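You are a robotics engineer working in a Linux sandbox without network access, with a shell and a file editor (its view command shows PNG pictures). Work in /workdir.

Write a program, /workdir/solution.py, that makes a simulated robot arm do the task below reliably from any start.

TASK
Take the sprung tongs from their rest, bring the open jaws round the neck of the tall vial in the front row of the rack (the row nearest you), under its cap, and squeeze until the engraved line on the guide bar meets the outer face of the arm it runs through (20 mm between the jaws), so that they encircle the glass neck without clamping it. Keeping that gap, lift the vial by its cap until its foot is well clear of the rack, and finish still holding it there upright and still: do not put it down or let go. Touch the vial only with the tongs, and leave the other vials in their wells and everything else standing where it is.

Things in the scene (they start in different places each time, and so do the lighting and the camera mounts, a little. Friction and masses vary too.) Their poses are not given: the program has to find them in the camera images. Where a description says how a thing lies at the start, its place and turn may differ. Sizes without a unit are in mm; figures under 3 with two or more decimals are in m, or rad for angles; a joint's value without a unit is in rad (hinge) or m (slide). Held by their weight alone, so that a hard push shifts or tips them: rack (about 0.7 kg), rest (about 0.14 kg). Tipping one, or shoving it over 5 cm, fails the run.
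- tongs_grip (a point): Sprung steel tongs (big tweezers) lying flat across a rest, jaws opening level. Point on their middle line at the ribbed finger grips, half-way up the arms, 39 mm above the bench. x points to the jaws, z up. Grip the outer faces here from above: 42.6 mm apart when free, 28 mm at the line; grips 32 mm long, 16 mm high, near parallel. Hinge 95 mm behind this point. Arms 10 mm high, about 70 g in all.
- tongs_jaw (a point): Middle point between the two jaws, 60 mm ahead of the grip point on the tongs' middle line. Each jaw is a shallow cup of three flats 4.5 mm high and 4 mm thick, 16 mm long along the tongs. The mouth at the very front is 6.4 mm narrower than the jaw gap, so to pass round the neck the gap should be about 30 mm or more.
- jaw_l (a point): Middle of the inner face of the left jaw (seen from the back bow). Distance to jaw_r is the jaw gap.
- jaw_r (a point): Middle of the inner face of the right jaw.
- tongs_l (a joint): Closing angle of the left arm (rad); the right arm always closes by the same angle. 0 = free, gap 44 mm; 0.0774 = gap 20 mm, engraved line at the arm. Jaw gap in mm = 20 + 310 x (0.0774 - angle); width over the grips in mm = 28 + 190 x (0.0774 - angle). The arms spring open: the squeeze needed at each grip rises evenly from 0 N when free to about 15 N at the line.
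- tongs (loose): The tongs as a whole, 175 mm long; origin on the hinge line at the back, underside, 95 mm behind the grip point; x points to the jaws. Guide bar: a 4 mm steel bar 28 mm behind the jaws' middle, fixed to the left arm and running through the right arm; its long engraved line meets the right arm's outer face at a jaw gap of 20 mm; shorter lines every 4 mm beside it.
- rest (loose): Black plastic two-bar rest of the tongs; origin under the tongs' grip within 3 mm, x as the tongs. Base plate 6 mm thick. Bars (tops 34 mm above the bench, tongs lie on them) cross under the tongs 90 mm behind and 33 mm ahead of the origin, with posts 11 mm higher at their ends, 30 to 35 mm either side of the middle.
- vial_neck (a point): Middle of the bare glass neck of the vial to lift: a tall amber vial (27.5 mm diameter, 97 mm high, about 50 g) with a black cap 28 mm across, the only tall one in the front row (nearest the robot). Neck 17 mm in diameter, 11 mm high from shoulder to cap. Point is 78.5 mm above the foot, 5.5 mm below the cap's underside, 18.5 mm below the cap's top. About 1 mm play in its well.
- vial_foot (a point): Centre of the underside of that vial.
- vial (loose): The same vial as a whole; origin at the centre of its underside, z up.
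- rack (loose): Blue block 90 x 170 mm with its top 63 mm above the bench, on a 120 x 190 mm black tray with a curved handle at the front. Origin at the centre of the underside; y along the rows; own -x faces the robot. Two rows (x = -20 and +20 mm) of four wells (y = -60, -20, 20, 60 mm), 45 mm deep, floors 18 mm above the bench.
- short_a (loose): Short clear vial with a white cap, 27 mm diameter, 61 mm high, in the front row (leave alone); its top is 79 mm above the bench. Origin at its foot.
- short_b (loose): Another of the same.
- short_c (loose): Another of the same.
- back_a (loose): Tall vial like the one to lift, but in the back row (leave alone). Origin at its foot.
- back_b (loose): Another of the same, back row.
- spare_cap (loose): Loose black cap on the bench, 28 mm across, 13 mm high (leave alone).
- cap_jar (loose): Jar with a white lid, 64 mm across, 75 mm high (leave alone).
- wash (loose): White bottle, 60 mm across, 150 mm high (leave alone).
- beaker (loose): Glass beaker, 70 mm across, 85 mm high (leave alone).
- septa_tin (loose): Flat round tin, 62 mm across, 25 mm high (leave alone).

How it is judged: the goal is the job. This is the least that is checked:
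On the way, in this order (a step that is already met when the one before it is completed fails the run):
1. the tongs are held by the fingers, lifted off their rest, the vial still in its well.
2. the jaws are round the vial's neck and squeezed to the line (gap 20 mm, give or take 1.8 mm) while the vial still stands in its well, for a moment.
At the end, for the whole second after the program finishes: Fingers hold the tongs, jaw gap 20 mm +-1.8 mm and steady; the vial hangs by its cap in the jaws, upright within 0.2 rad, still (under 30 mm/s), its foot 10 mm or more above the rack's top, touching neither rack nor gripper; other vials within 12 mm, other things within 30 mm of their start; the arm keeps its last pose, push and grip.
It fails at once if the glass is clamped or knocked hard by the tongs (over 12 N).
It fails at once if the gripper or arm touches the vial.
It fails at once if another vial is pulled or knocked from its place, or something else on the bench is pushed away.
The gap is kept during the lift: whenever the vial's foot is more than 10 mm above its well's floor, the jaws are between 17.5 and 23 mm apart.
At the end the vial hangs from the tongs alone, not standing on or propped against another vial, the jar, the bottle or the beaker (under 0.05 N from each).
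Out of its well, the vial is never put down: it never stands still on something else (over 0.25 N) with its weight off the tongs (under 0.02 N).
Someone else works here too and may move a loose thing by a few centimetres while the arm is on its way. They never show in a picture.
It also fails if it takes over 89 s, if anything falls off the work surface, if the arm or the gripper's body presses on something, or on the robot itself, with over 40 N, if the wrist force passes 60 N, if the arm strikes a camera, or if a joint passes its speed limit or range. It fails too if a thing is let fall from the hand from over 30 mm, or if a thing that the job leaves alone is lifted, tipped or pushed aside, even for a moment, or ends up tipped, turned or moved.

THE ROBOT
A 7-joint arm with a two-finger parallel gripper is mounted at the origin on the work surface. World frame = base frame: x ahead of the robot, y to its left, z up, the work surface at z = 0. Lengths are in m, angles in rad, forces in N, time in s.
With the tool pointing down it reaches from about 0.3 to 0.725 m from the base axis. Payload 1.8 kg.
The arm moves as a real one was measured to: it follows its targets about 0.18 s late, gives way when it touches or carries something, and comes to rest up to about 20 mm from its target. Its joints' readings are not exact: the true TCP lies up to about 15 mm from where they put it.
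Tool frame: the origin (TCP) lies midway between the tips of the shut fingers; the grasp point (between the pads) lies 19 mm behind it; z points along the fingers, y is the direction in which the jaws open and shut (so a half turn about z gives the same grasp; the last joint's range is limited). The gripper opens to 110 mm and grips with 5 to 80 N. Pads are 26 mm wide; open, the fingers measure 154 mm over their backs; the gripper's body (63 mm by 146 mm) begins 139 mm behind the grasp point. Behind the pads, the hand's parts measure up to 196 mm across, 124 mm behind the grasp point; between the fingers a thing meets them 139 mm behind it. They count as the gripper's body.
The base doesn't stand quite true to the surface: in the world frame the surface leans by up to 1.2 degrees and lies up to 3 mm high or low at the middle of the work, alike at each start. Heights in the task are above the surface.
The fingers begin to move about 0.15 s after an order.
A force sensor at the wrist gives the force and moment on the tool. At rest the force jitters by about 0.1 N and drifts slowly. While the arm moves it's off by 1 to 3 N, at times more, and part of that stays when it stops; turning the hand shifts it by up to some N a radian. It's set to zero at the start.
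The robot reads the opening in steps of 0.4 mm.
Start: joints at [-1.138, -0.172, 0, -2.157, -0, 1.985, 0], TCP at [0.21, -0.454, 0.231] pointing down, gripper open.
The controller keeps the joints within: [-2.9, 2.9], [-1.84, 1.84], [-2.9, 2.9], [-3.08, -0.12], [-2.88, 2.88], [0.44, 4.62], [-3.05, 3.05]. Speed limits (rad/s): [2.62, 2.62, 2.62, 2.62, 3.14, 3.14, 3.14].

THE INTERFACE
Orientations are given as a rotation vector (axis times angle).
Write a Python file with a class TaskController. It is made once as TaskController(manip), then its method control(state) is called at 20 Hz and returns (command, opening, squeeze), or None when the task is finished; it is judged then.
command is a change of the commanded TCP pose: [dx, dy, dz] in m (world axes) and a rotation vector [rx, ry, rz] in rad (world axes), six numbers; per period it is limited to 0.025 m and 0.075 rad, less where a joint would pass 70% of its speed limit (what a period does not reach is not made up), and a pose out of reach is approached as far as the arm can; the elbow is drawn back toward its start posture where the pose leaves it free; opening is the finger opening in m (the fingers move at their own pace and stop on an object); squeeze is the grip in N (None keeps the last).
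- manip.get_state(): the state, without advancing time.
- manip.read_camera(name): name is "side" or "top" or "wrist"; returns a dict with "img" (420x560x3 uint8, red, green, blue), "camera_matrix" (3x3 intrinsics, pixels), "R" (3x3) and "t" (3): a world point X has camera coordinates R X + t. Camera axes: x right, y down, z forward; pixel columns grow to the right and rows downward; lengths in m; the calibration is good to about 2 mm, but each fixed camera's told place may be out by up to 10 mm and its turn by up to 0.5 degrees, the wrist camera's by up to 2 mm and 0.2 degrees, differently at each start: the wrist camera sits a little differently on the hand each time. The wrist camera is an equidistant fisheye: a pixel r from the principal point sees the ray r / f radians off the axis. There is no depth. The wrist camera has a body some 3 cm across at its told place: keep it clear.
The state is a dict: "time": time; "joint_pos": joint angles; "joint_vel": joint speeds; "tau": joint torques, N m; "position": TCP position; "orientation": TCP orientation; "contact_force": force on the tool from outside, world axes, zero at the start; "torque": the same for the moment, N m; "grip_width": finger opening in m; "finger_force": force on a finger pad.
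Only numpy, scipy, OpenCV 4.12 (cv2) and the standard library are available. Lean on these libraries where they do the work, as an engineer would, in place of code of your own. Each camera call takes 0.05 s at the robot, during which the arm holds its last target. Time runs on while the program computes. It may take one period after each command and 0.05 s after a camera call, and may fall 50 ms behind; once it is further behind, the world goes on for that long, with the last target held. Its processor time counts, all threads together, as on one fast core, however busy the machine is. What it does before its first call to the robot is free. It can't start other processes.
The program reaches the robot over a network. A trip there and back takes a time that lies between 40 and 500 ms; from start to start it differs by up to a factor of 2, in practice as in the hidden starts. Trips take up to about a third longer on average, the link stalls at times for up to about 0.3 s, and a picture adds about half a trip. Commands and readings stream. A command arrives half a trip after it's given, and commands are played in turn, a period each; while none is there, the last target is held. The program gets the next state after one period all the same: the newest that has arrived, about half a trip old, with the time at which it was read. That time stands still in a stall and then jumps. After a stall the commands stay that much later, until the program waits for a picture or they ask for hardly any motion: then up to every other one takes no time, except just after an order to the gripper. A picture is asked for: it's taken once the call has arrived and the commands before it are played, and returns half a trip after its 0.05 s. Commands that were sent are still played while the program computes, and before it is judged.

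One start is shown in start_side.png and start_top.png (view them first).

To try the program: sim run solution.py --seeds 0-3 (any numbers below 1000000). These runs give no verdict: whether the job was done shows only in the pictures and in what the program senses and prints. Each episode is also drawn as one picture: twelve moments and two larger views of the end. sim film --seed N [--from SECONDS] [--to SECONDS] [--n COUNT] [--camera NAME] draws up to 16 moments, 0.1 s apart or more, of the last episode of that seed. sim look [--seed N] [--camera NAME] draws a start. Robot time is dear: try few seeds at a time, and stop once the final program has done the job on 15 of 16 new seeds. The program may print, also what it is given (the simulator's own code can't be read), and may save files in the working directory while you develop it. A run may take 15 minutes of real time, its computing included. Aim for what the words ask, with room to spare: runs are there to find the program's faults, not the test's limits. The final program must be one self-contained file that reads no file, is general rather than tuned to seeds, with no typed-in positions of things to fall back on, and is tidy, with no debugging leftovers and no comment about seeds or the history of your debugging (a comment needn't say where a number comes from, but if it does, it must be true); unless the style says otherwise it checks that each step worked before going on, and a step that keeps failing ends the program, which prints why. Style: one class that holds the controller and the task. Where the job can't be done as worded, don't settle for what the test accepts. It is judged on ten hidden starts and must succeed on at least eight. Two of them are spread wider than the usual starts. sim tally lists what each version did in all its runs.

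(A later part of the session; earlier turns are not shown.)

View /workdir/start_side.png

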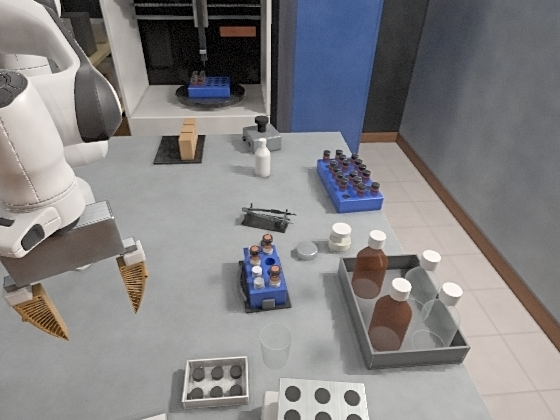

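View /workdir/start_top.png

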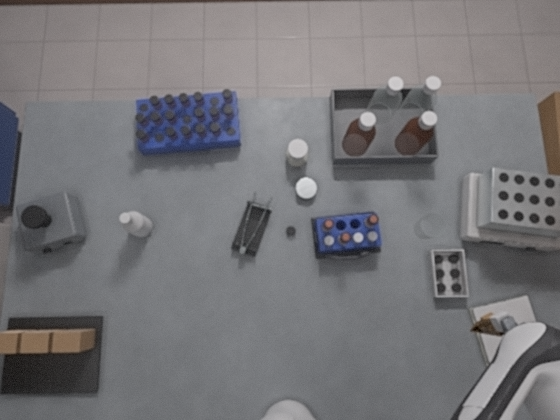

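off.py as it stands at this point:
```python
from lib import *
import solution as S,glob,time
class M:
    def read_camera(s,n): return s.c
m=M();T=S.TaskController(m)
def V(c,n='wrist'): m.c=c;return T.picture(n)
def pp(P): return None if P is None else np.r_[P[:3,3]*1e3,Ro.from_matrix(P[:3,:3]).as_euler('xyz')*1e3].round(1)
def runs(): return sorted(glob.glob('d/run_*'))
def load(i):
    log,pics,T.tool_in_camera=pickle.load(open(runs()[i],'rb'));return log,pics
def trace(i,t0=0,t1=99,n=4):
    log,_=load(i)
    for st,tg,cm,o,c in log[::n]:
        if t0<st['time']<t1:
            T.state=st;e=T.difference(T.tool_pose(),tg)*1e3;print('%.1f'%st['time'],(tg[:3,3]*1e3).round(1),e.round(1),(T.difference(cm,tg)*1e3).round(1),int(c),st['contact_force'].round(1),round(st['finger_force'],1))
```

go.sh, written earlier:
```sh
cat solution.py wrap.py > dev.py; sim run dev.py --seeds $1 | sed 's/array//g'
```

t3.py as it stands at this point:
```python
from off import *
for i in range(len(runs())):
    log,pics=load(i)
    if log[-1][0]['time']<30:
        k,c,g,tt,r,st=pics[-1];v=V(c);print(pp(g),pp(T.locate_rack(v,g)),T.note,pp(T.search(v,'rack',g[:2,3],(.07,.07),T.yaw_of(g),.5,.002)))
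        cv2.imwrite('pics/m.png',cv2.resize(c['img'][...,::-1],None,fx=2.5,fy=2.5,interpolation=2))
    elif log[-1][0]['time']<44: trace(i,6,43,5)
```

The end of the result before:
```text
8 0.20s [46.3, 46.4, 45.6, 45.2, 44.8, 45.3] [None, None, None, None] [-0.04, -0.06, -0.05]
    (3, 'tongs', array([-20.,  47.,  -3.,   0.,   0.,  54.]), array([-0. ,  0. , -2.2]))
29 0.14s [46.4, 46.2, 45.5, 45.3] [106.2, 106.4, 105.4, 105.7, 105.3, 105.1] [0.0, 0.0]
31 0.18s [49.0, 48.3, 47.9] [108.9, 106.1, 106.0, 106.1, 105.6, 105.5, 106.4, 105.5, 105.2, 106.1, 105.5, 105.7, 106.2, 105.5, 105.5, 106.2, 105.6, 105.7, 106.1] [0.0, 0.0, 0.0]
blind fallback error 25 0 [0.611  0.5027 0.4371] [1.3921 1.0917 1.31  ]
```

```bash
cd /workdir; md5sum solution.py; sim run solution.py --seeds 2000,3000-3007 | tee f2.txt | grep -vE "printed:|drawn" | sed 's/(forces smoothed.*limit)//' | cut -c1-150
```

```text
fdc00df073823397228ec90c26a8fb6e  solution.py
seed 2000: ran (57.14 s, 0.38 s of it while the program computed)
  peaks : {'wrist_N': 1.41, 'joint_speed': 0.17}
    Done at 55.6 s: the vial hangs in the jaws.
seed 3000: ran (55.98 s, 0.27 s of it while the program computed)
  peaks : {'wrist_N': 1.41, 'joint_speed': 0.26}
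    Done at 54.5 s: the vial hangs in the jaws.
seed 3001: ran (55.71 s, 0.25 s of it while the program computed)
  peaks : {'wrist_N': 1.39, 'joint_speed': 0.22}
    Done at 54.3 s: the vial hangs in the jaws.
seed 3002: ran (58.92 s, 0.14 s of it while the program computed)
  peaks : {'wrist_N': 1.42, 'joint_speed': 0.23}
    Done at 57.4 s: the vial hangs in the jaws.
seed 3003: ran (52.64 s, 0.26 s of it while the program computed)
  peaks : {'wrist_N': 1.4, 'joint_speed': 0.12}
    Done at 51.2 s: the vial hangs in the jaws.
seed 3004: ran (54.91 s, 0.25 s of it while the program computed)
  peaks : {'wrist_N': 1.41, 'joint_speed': 0.11}
    Done at 53.4 s: the vial hangs in the jaws.
seed 3005: ran (57.45 s, 0.28 s of it while the program computed)
  peaks : {'wrist_N': 1.46, 'joint_speed': 0.17}
    Done at 56.0 s: the vial hangs in the jaws.
seed 3006: ran (59.9 s, 0.49 s of it while the program computed)
  peaks : {'wrist_N': 1.44, 'joint_speed': 0.17}
    Done at 58.4 s: the vial hangs in the jaws.
seed 3007: ran (59.19 s, 0.24 s of it while the program computed)
  peaks : {'wrist_N': 1.43, 'joint_speed': 0.2}
    Done at 57.7 s: the vial hangs in the jaws.
9 run
```

```bash
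cd /workdir; sim run solution.py --seeds 3008-3015 | tee f3.txt | grep -vE "printed:|drawn" | sed 's/(forces smoothed.*limit)//' | cut -c1-150; python3 - <<'E'
import cv2,numpy as np,re
fs=[f for f in re.findall(r'picture: (\S+)',open('f2.txt').read()+open('f3.txt').read()) if '_30' in f];ims=[]
for f in fs:
    a=cv2.imread(f);w=cv2.resize(a[780:970,170:410],(285,225),interpolation=2);s=cv2.resize(a[450:675,1000:1150][20:170],(200,225),interpolation=2);im=np.hstack([w,s]);cv2.putText(im,f[-8:-4],(3,15),0,.5,(0,255,255));ims.append(im)
cv2.imwrite('pics/m.png',np.vstack([np.hstack(ims[i*4:i*4+4]) for i in range(4)]))
E
```

View /workdir/pics/m.png

```text
seed 3008: ran (52.93 s, 0.15 s of it while the program computed)
  peaks : {'wrist_N': 1.38, 'joint_speed': 0.12}
    Done at 51.4 s: the vial hangs in the jaws.
seed 3009: ran (53.81 s, 0.33 s of it while the program computed)
  peaks : {'wrist_N': 1.41, 'joint_speed': 0.13}
    Done at 52.4 s: the vial hangs in the jaws.
seed 3010: ran (52.39 s, 0.16 s of it while the program computed)
  peaks : {'wrist_N': 1.4, 'joint_speed': 0.15}
    Done at 51.0 s: the vial hangs in the jaws.
seed 3011: ran (52.81 s, 0.15 s of it while the program computed)
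  peaks : {'wrist_N': 1.42, 'joint_speed': 0.17}
    Done at 51.4 s: the vial hangs in the jaws.
seed 3012: ran (59.78 s, 0.16 s of it while the program computed)
  peaks : {'wrist_N': 1.44, 'joint_speed': 0.18}
    Done at 58.3 s: the vial hangs in the jaws.
seed 3013: ran (54.32 s, 0.28 s of it while the program computed)
  peaks : {'wrist_N': 1.41, 'joint_speed': 0.14}
    Done at 52.8 s: the vial hangs in the jaws.
seed 3014: ran (57.15 s, 0.54 s of it while the program computed)
  peaks : {'wrist_N': 1.43, 'joint_speed': 0.17}
    Done at 55.6 s: the vial hangs in the jaws.
seed 3015: ran (56.23 s, 0.31 s of it while the program computed)
  peaks : {'wrist_N': 1.38, 'joint_speed': 0.17}
    Done at 54.8 s: the vial hangs in the jaws.
8 run
```

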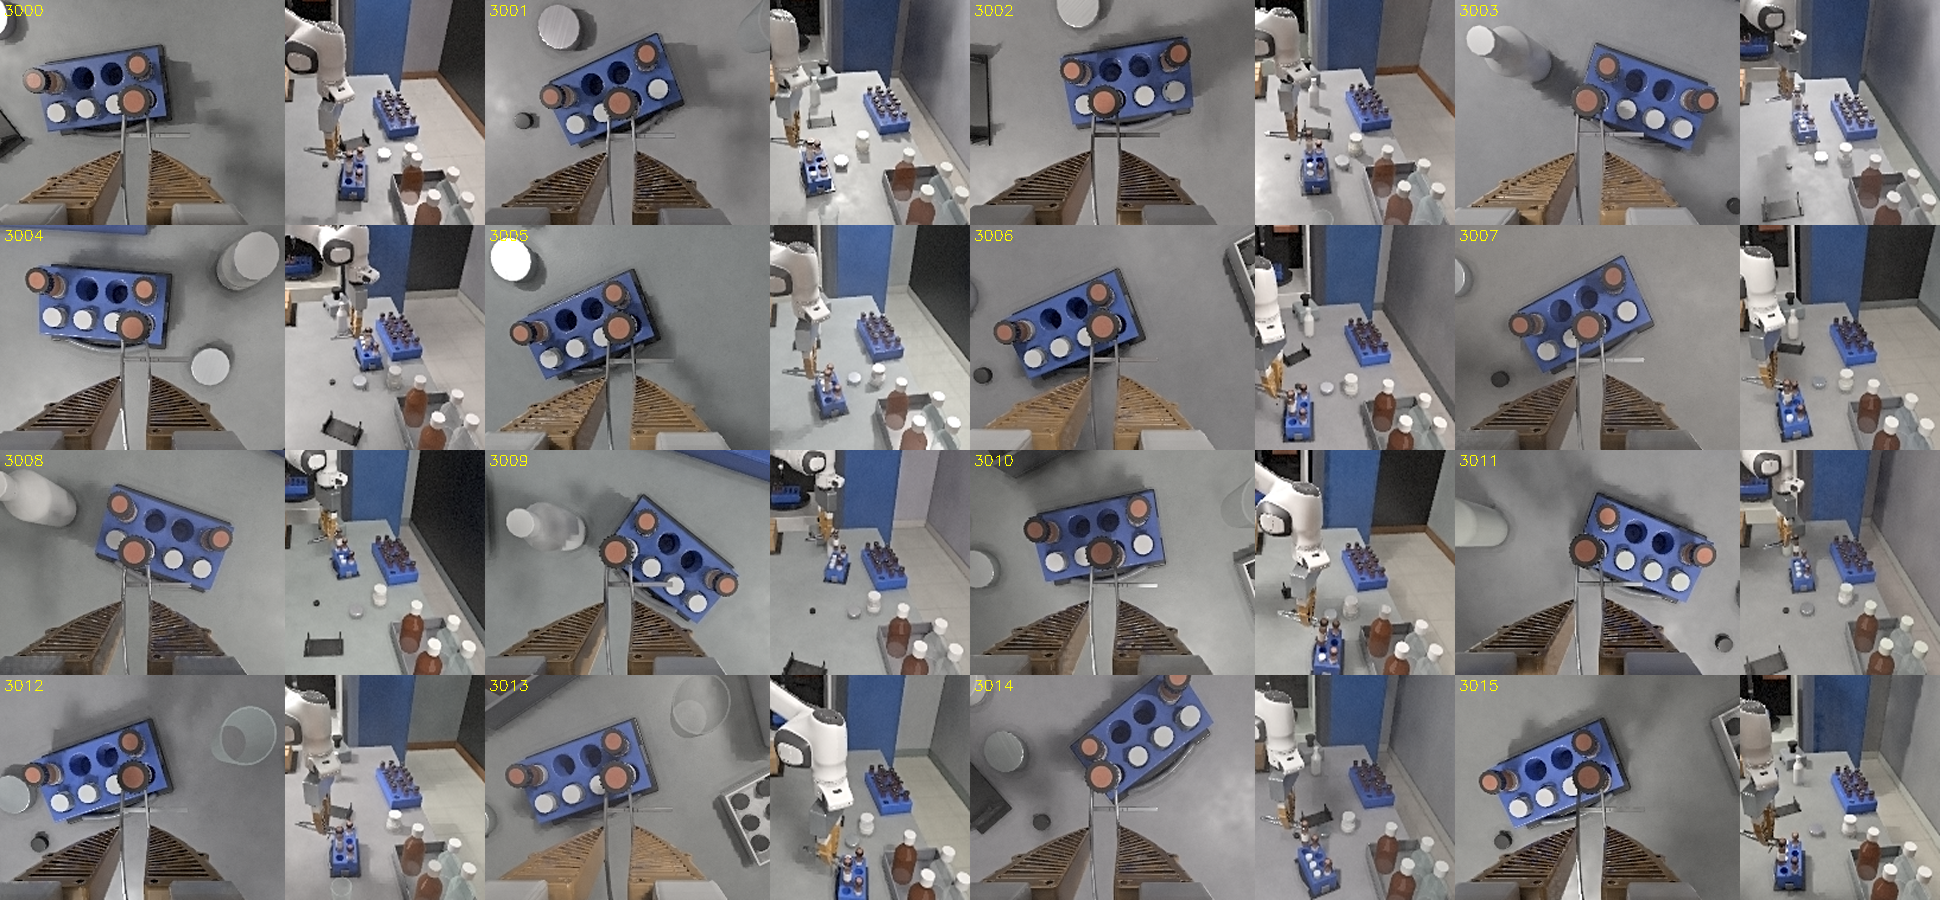

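```bash
cd /workdir; p=$(sim film --seed 3013 --from 44 --to 54.3 --n 4 --camera side | grep -o '/workdir.*png'); cp $p pics/m.png; sim tally; md5sum solution.py; grep -nE "seed|note|debug|open\(|pickle|print" solution.py; awk 'length>112' solution.py; wc -l solution.py; mkdir -p scratch; mv a?.py t*.py probe*.py dev*.py wrap.py off.py lib.py summ.py go.sh *.txt d looks scratch/; rm -rf __pycache__; ls
```

View /workdir/pics/m.png

```text
versions 1-1: 2 runs
version 2, probe1.py: 1 runs, on seeds 0; peak wrist force 2 N, highest fall 0 mm, largest shift of a thing to be left alone 0 mm
version 3, probe2.py: 1 runs, on seeds 0; peak wrist force 2 N, highest fall 0 mm, largest shift of a thing to be left alone 0 mm
version 4, dev.py: 3 runs, on seeds 0-2; peak wrist force 2 N, highest fall 0 mm, largest shift of a thing to be left alone 0 mm
version 5, dev.py: 4 runs, on seeds 2,11,15,20; peak wrist force 2 N, highest fall 0 mm, largest shift of a thing to be left alone 0 mm
version 6, dev.py: 8 runs, on seeds 100-107; peak wrist force 2 N, highest fall 0 mm, largest shift of a thing to be left alone 2 mm
version 7, dev.py: 8 runs, on seeds 102-103,108-113; peak wrist force 2 N, highest fall 0 mm, largest shift of a thing to be left alone 0 mm
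version 8, dev.py: 4 runs, on seeds 42,59,111-112; peak wrist force 2 N, highest fall 0 mm, largest shift of a thing to be left alone 0 mm
version 9, devb.py: 1 runs, on seeds 5; peak wrist force 1 N, highest fall 0 mm, largest shift of a thing to be left alone 0 mm
version 10, devb.py: 1 runs, on seeds 5; peak wrist force 1 N, highest fall 0 mm, largest shift of a thing to be left alone 0 mm
version 11, solution.py: 8 runs, on seeds 2000-2007; peak wrist force 3 N, highest fall 0 mm, largest shift of a thing to be left alone 0 mm
version 12, dev.py: 3 runs, on seeds 2000-2001,2007; peak wrist force 3 N, highest fall 0 mm, largest shift of a thing to be left alone 0 mm
version 13, solution.py as it stands: 17 runs, on seeds 2000,3000-3015; peak wrist force 2 N, highest fall 0 mm, largest shift of a thing to be left alone 0 mm
fdc00df073823397228ec90c26a8fb6e  solution.py
90:            print(f"Stopped at {state['time']:.1f} s: {reason}")
102:        print(f"Done at {self.state['time']:.1f} s: the vial hangs in the jaws.")
105:        """Rough poses of tongs and rack; also notes how the wrist camera is mounted."""
664 solution.py
pics
scratch
solution.py
start_side.png
start_top.png
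```

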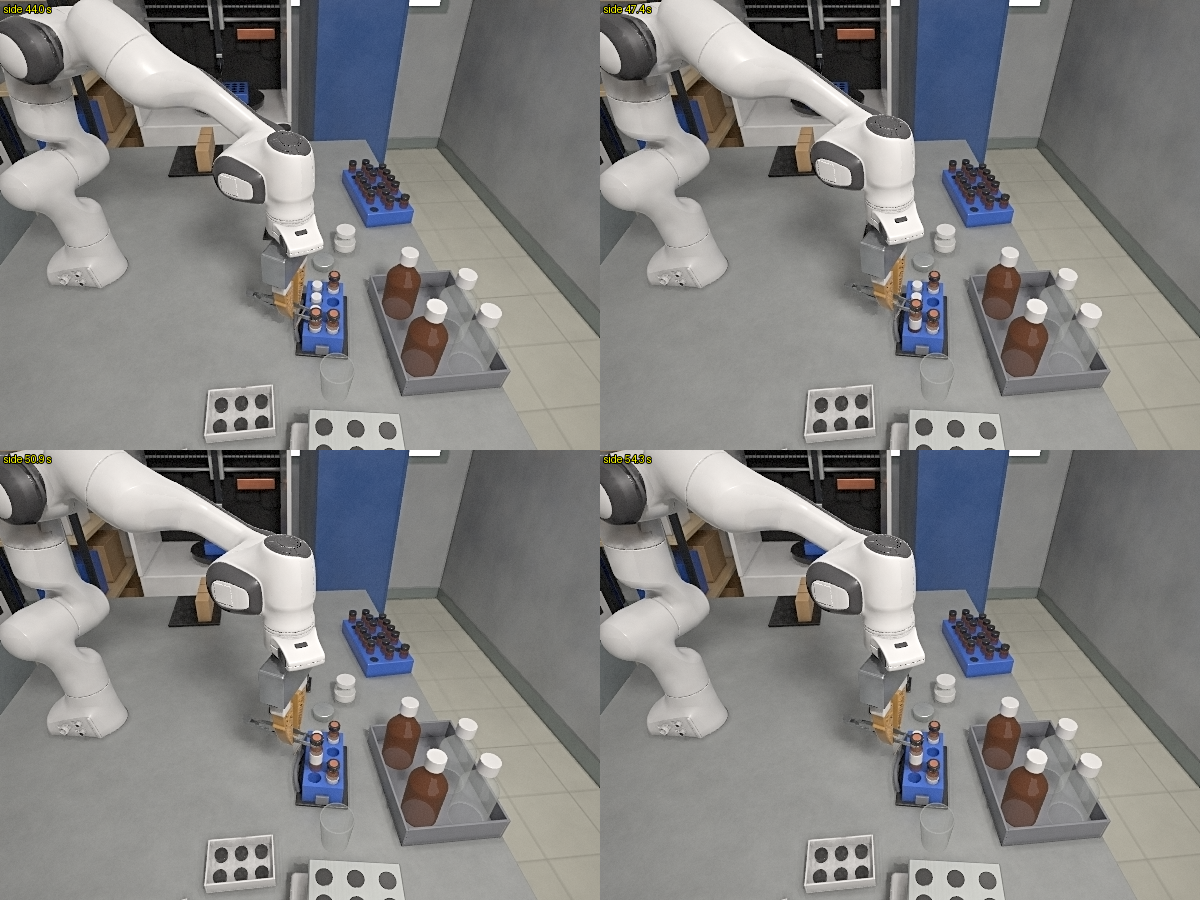

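```bash
cd /workdir; python3 - <<'E'
import subprocess,re,cv2,numpy as np
out=[]
for s,T in((100,49),(101,56),(104,54),(105,56),(106,55),(107,53)):
    row=[]
    for cam in('top','side'):
        p=re.search(r'/workdir\S+png',subprocess.run(f'sim film --seed {s} --from 0 --to {T} --n 2 --camera {cam}',shell=True,capture_output=True,text=True).stdout).group(0)
        a=cv2.imread(p);w=a.shape[1]//2;h=w*3//4;d=cv2.absdiff(a[:h,:w],a[:h,w:2*w]);d=cv2.addWeighted(d,4,a[:h,:w],.3,0);d=cv2.resize(d,(600,450))
        d=d[120:380,90:510] if cam=='top' else d[130:390,170:400];row.append(d)
    r=np.hstack(row);cv2.putText(r,str(s),(3,15),0,.5,(0,255,255));out.append(r)
cv2.imwrite('pics/m.png',np.vstack([np.hstack(out[:3]),np.hstack(out[3:])]))
E
cd scratch; cp ../solution.py .; cat > t13.py <<'E'
from off import *
for i in range(7,15):
    log,pics=load(i);P=[p for p in pics if p[0] in('vial','hang')];R=[];rk=None
    for k,c,g,tt,r,st in P:
        if r is None: continue
        v=V(c);rk=r[0] if k=='vial' else T.locate_rack(v,rk)
        if rk is None: break
        row=[]
        for x,y,z,rad in [(-.02,y,.016,.012) for y in(-.06,-.02,.02,.06)]+[(.02,y,.052,.009) for y in(-.06,.06)]:
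            a=np.linspace(0,2*np.pi,25);C=np.c_[np.cos(a),np.sin(a),0*a];E_=np.stack([C[:-1],C[1:]],1)
            q,met=T.fit_edges(v,v['grey'],lambda q:T.apply(rk,E_*(rad+q[2])+[x+q[0],y+q[1],z]),[.003,.003,.001],(4,2,1.5));row.append(q[:2]*1e3 if met.mean()>.8 else [np.nan]*2)
        R.append(row)
    if R: R=np.array(R);print(i,np.linalg.norm(R[-1]-R[1],axis=1).round(1))
E
python3 t13.py; rm solution.py
```

View /workdir/pics/m.png

```text
9 [nan nan 0.6 0.5 0.8 0.8]
10 [0.5 nan 0.4 0.3 0.7 0.8]
11 [nan nan 1.2 1.1 3.3 2.7]
12 [nan nan 0.2 0.2 0.3 0.2]
13 [0.6 0.6 1.1 nan 1.2 1.6]
14 [0.4 nan nan nan 0.5 0.5]
```

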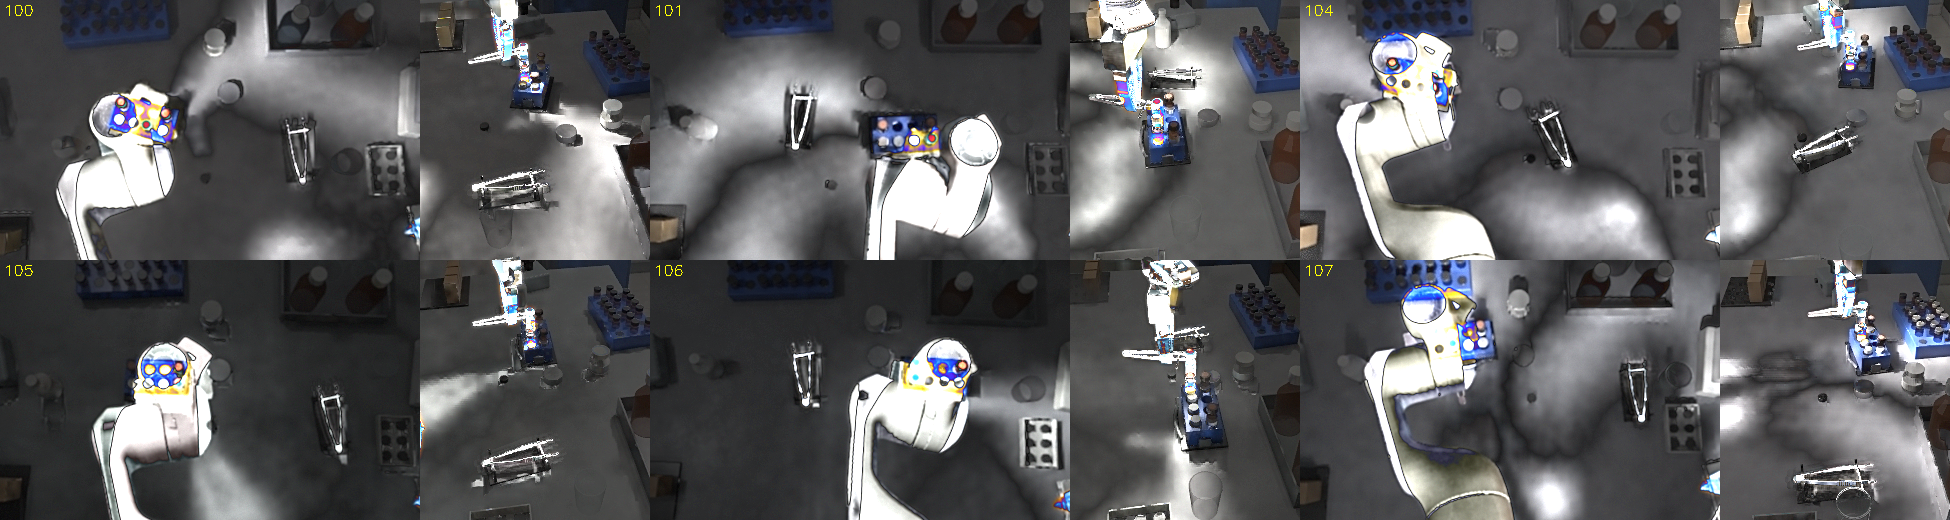

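```bash
cd /workdir/scratch; cp ../solution.py .; cat > t14.py <<'E'
from off import *
for i in range(9,15):
    log,pics=load(i)
    if abs(log[-1][0]['time']-52.5)<.2: break
print(i);P=[p for p in pics if p[0] in('tongs','gap')][:4]
for p in P: print(p[5]['time'],pp(T.tool_at(V(p[1]))))
cv2.imwrite('../pics/m.png',np.vstack([np.hstack([cv2.resize(p[1]['img'][40:400,160:560,::-1],None,fx=2.2,fy=2.2,interpolation=2) for p in P[k:k+2]]) for k in(0,2)]))
for st,*_ in log[60:330:5]: print(round(st['time'],1),(st['position']*1e3).round(1),st['contact_force'].round(1))
E
python3 t14.py
```

View /workdir/pics/m.png

```text
14
4.325 [  528.8  -345.    106.4 -3127.1     3.1    37.4]
7.95 [ 534.  -351.4   69.2 3140.2   -1.    39.6]
10.9167 [ 532.8 -349.3   30.2 3141.3    0.5   45.4]
16.4 [ 532.7 -349.5   52.3 3140.6    0.9   45.5]
3.7 [ 528.4 -342.9  137.9] [1.1 2.4 1.1]
4.0 [ 528.  -342.3  111.9] [ 0.5  2.7 -0.3]
4.2 [ 527.6 -342.9  106.3] [1.1 2.7 0.1]
4.8 [ 531.  -347.3  107.8] [0.5 2.5 0.4]
5.1 [ 531.  -347.7  108. ] [0.8 2.4 0.3]
5.3 [ 530.5 -348.2  106.5] [0.6 2.4 0.3]
5.6 [ 529.1 -348.2  100.4] [ 0.6  2.4 -0. ]
5.8 [ 529.6 -349.    89.4] [ 0.7  2.5 -0.2]
6.1 [ 530.7 -350.2   77.4] [0.6 2.5 0.1]
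6.3 [ 531.2 -351.    69.4] [ 0.1  2.1 -0. ]
6.6 [ 532.7 -352.2   68.4] [ 1.   2.4 -0.1]
6.8 [ 534.  -352.6   69.5] [0.8 2.6 0.3]
7.1 [ 534.4 -352.    69.5] [0.9 2.5 0. ]
7.3 [ 534.5 -351.7   69.4] [1.  2.3 0.1]
7.6 [ 534.5 -351.7   69.4] [0.8 2.5 0.2]
7.8 [ 534.4 -351.7   69.3] [0.8 2.5 0.3]
8.5 [ 533.6 -351.1   69.2] [ 0.7  2.  -0.1]
8.7 [ 533.5 -351.1   69.2] [0.7 2.2 0.4]
9.0 [ 532.7 -350.6   68.3] [1.  2.1 0.4]
9.2 [ 531.8 -349.8   65.8] [0.6 2.5 0.5]
9.5 [ 531.6 -349.4   59.8] [1.3 2.7 0.3]
9.7 [ 531.5 -349.7   51.4] [0.6 2.2 0.4]
10.0 [ 531.8 -350.    43.1] [0.9 2.3 0.2]
10.2 [ 532.1 -349.9   36.6] [1.3 2.1 0.3]
10.5 [ 532.4 -349.6   32.1] [ 0.4  2.6 -0.2]
10.7 [ 532.4 -349.6   30.2] [0.9 2.5 0.4]
11.3 [ 532.9 -349.3   30.2] [0.8 2.4 0.2]
11.6 [ 532.9 -349.3   30.2] [0.7 2.5 0.3]
11.8 [ 532.9 -349.3   30.2] [0.7 2.2 0.3]
12.1 [ 532.8 -349.3   30.2] [0.8 2.2 0.1]
12.3 [ 532.9 -349.3   30.2] [0.9 2.9 0.1]
12.6 [ 532.9 -349.3   30.2] [0.8 2.3 0.4]
12.8 [ 533.  -349.1   30.2] [1.2 2.3 0.5]
13.1 [ 533.1 -349.1   30.2] [0.8 2.5 0.7]
13.3 [ 533.1 -349.1   30.2] [0.9 2.5 0.9]
13.6 [ 533.1 -349.1   30.2] [0.7 2.6 0.9]
13.8 [ 533.1 -349.1   30.2] [0.7 2.3 0.7]
14.1 [ 533.1 -349.1   30.2] [0.8 2.4 0.8]
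14.3 [ 533.2 -349.7   31.1] [ 0.7  2.4 -0.6]
14.6 [ 534.1 -350.7   34.2] [ 0.7  2.6 -0.4]
14.8 [ 534.  -350.7   38.1] [ 1.1  2.9 -0.9]
15.1 [ 533.8 -350.5   42.2] [ 0.6  2.2 -0.7]
15.3 [ 533.4 -350.1   45.7] [ 1.1  2.5 -1.1]
15.6 [ 533.1 -349.9   48.8] [ 0.9  2.2 -0.6]
15.8 [ 532.9 -349.8   50.9] [ 1.   2.4 -0.5]
16.1 [ 532.7 -349.7   52.1] [ 0.8  2.5 -0.5]
16.3 [ 532.7 -349.6   52.3] [ 0.8  2.3 -0.8]
17.0 [ 532.7 -349.5   52.3] [ 0.7  2.5 -0.7]
17.2 [ 532.7 -349.4   52.3] [ 0.8  2.5 -0.8]
17.5 [ 532.8 -349.4   52.3] [ 0.7  2.4 -0.8]
17.7 [ 532.8 -349.4   52.3] [ 0.8  2.  -0.2]
18.0 [ 532.8 -349.3   52.3] [ 0.8  2.6 -0.6]
18.2 [ 532.8 -349.3   52.3] [ 0.7  2.5 -0.6]
18.9 [ 532.8 -349.3   52.3] [ 0.9  2.4 -0.7]
```

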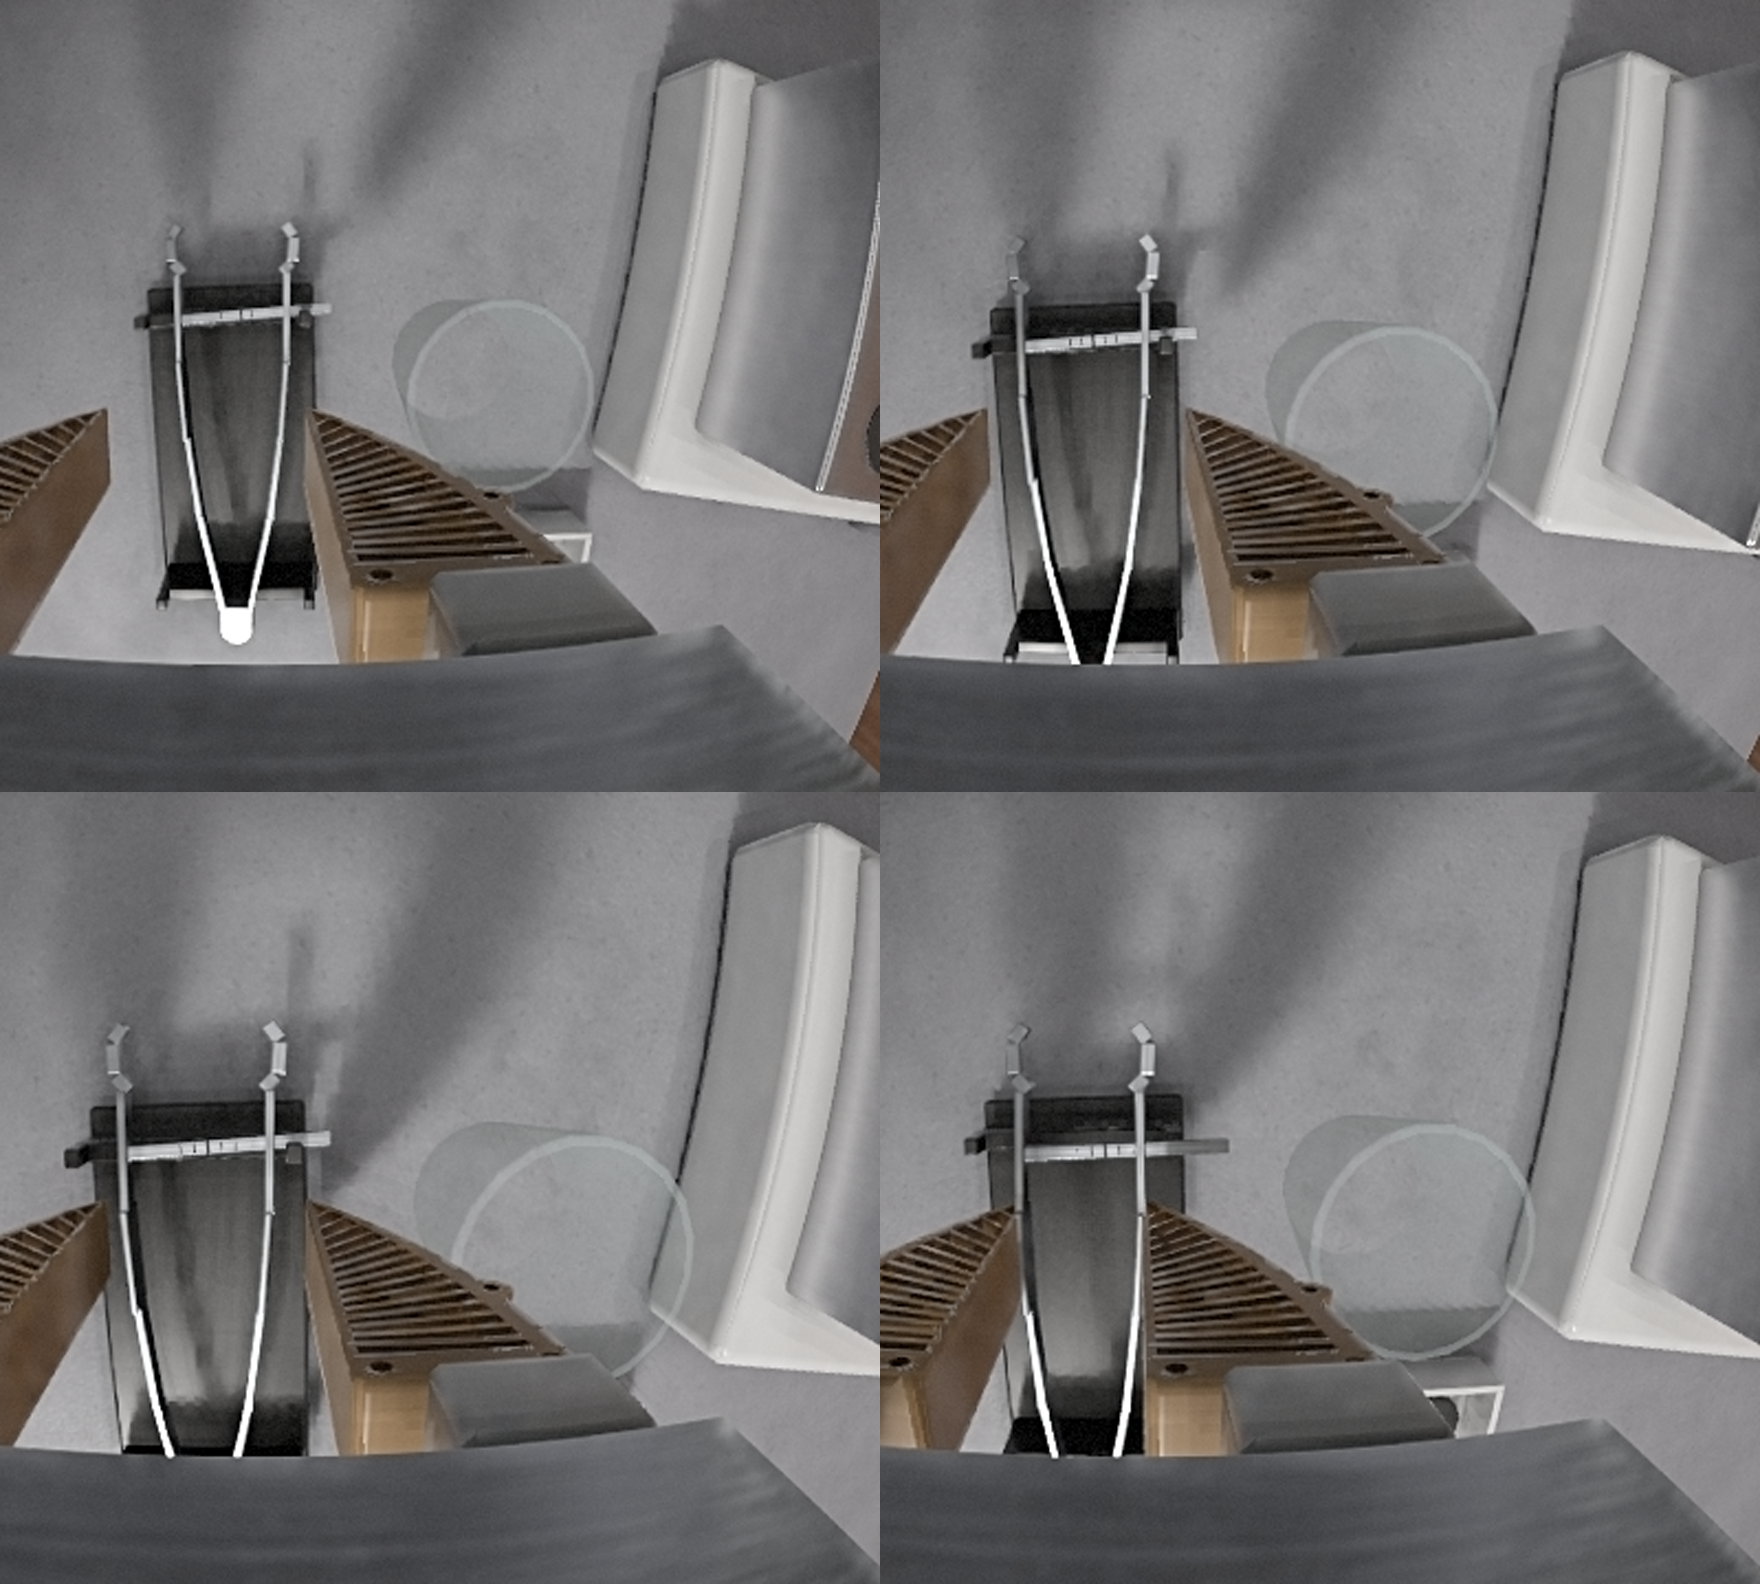

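```bash
cd /workdir; rm -rf scratch/solution.py scratch/__pycache__; md5sum solution.py
```

```text
fdc00df073823397228ec90c26a8fb6e  solution.py
```

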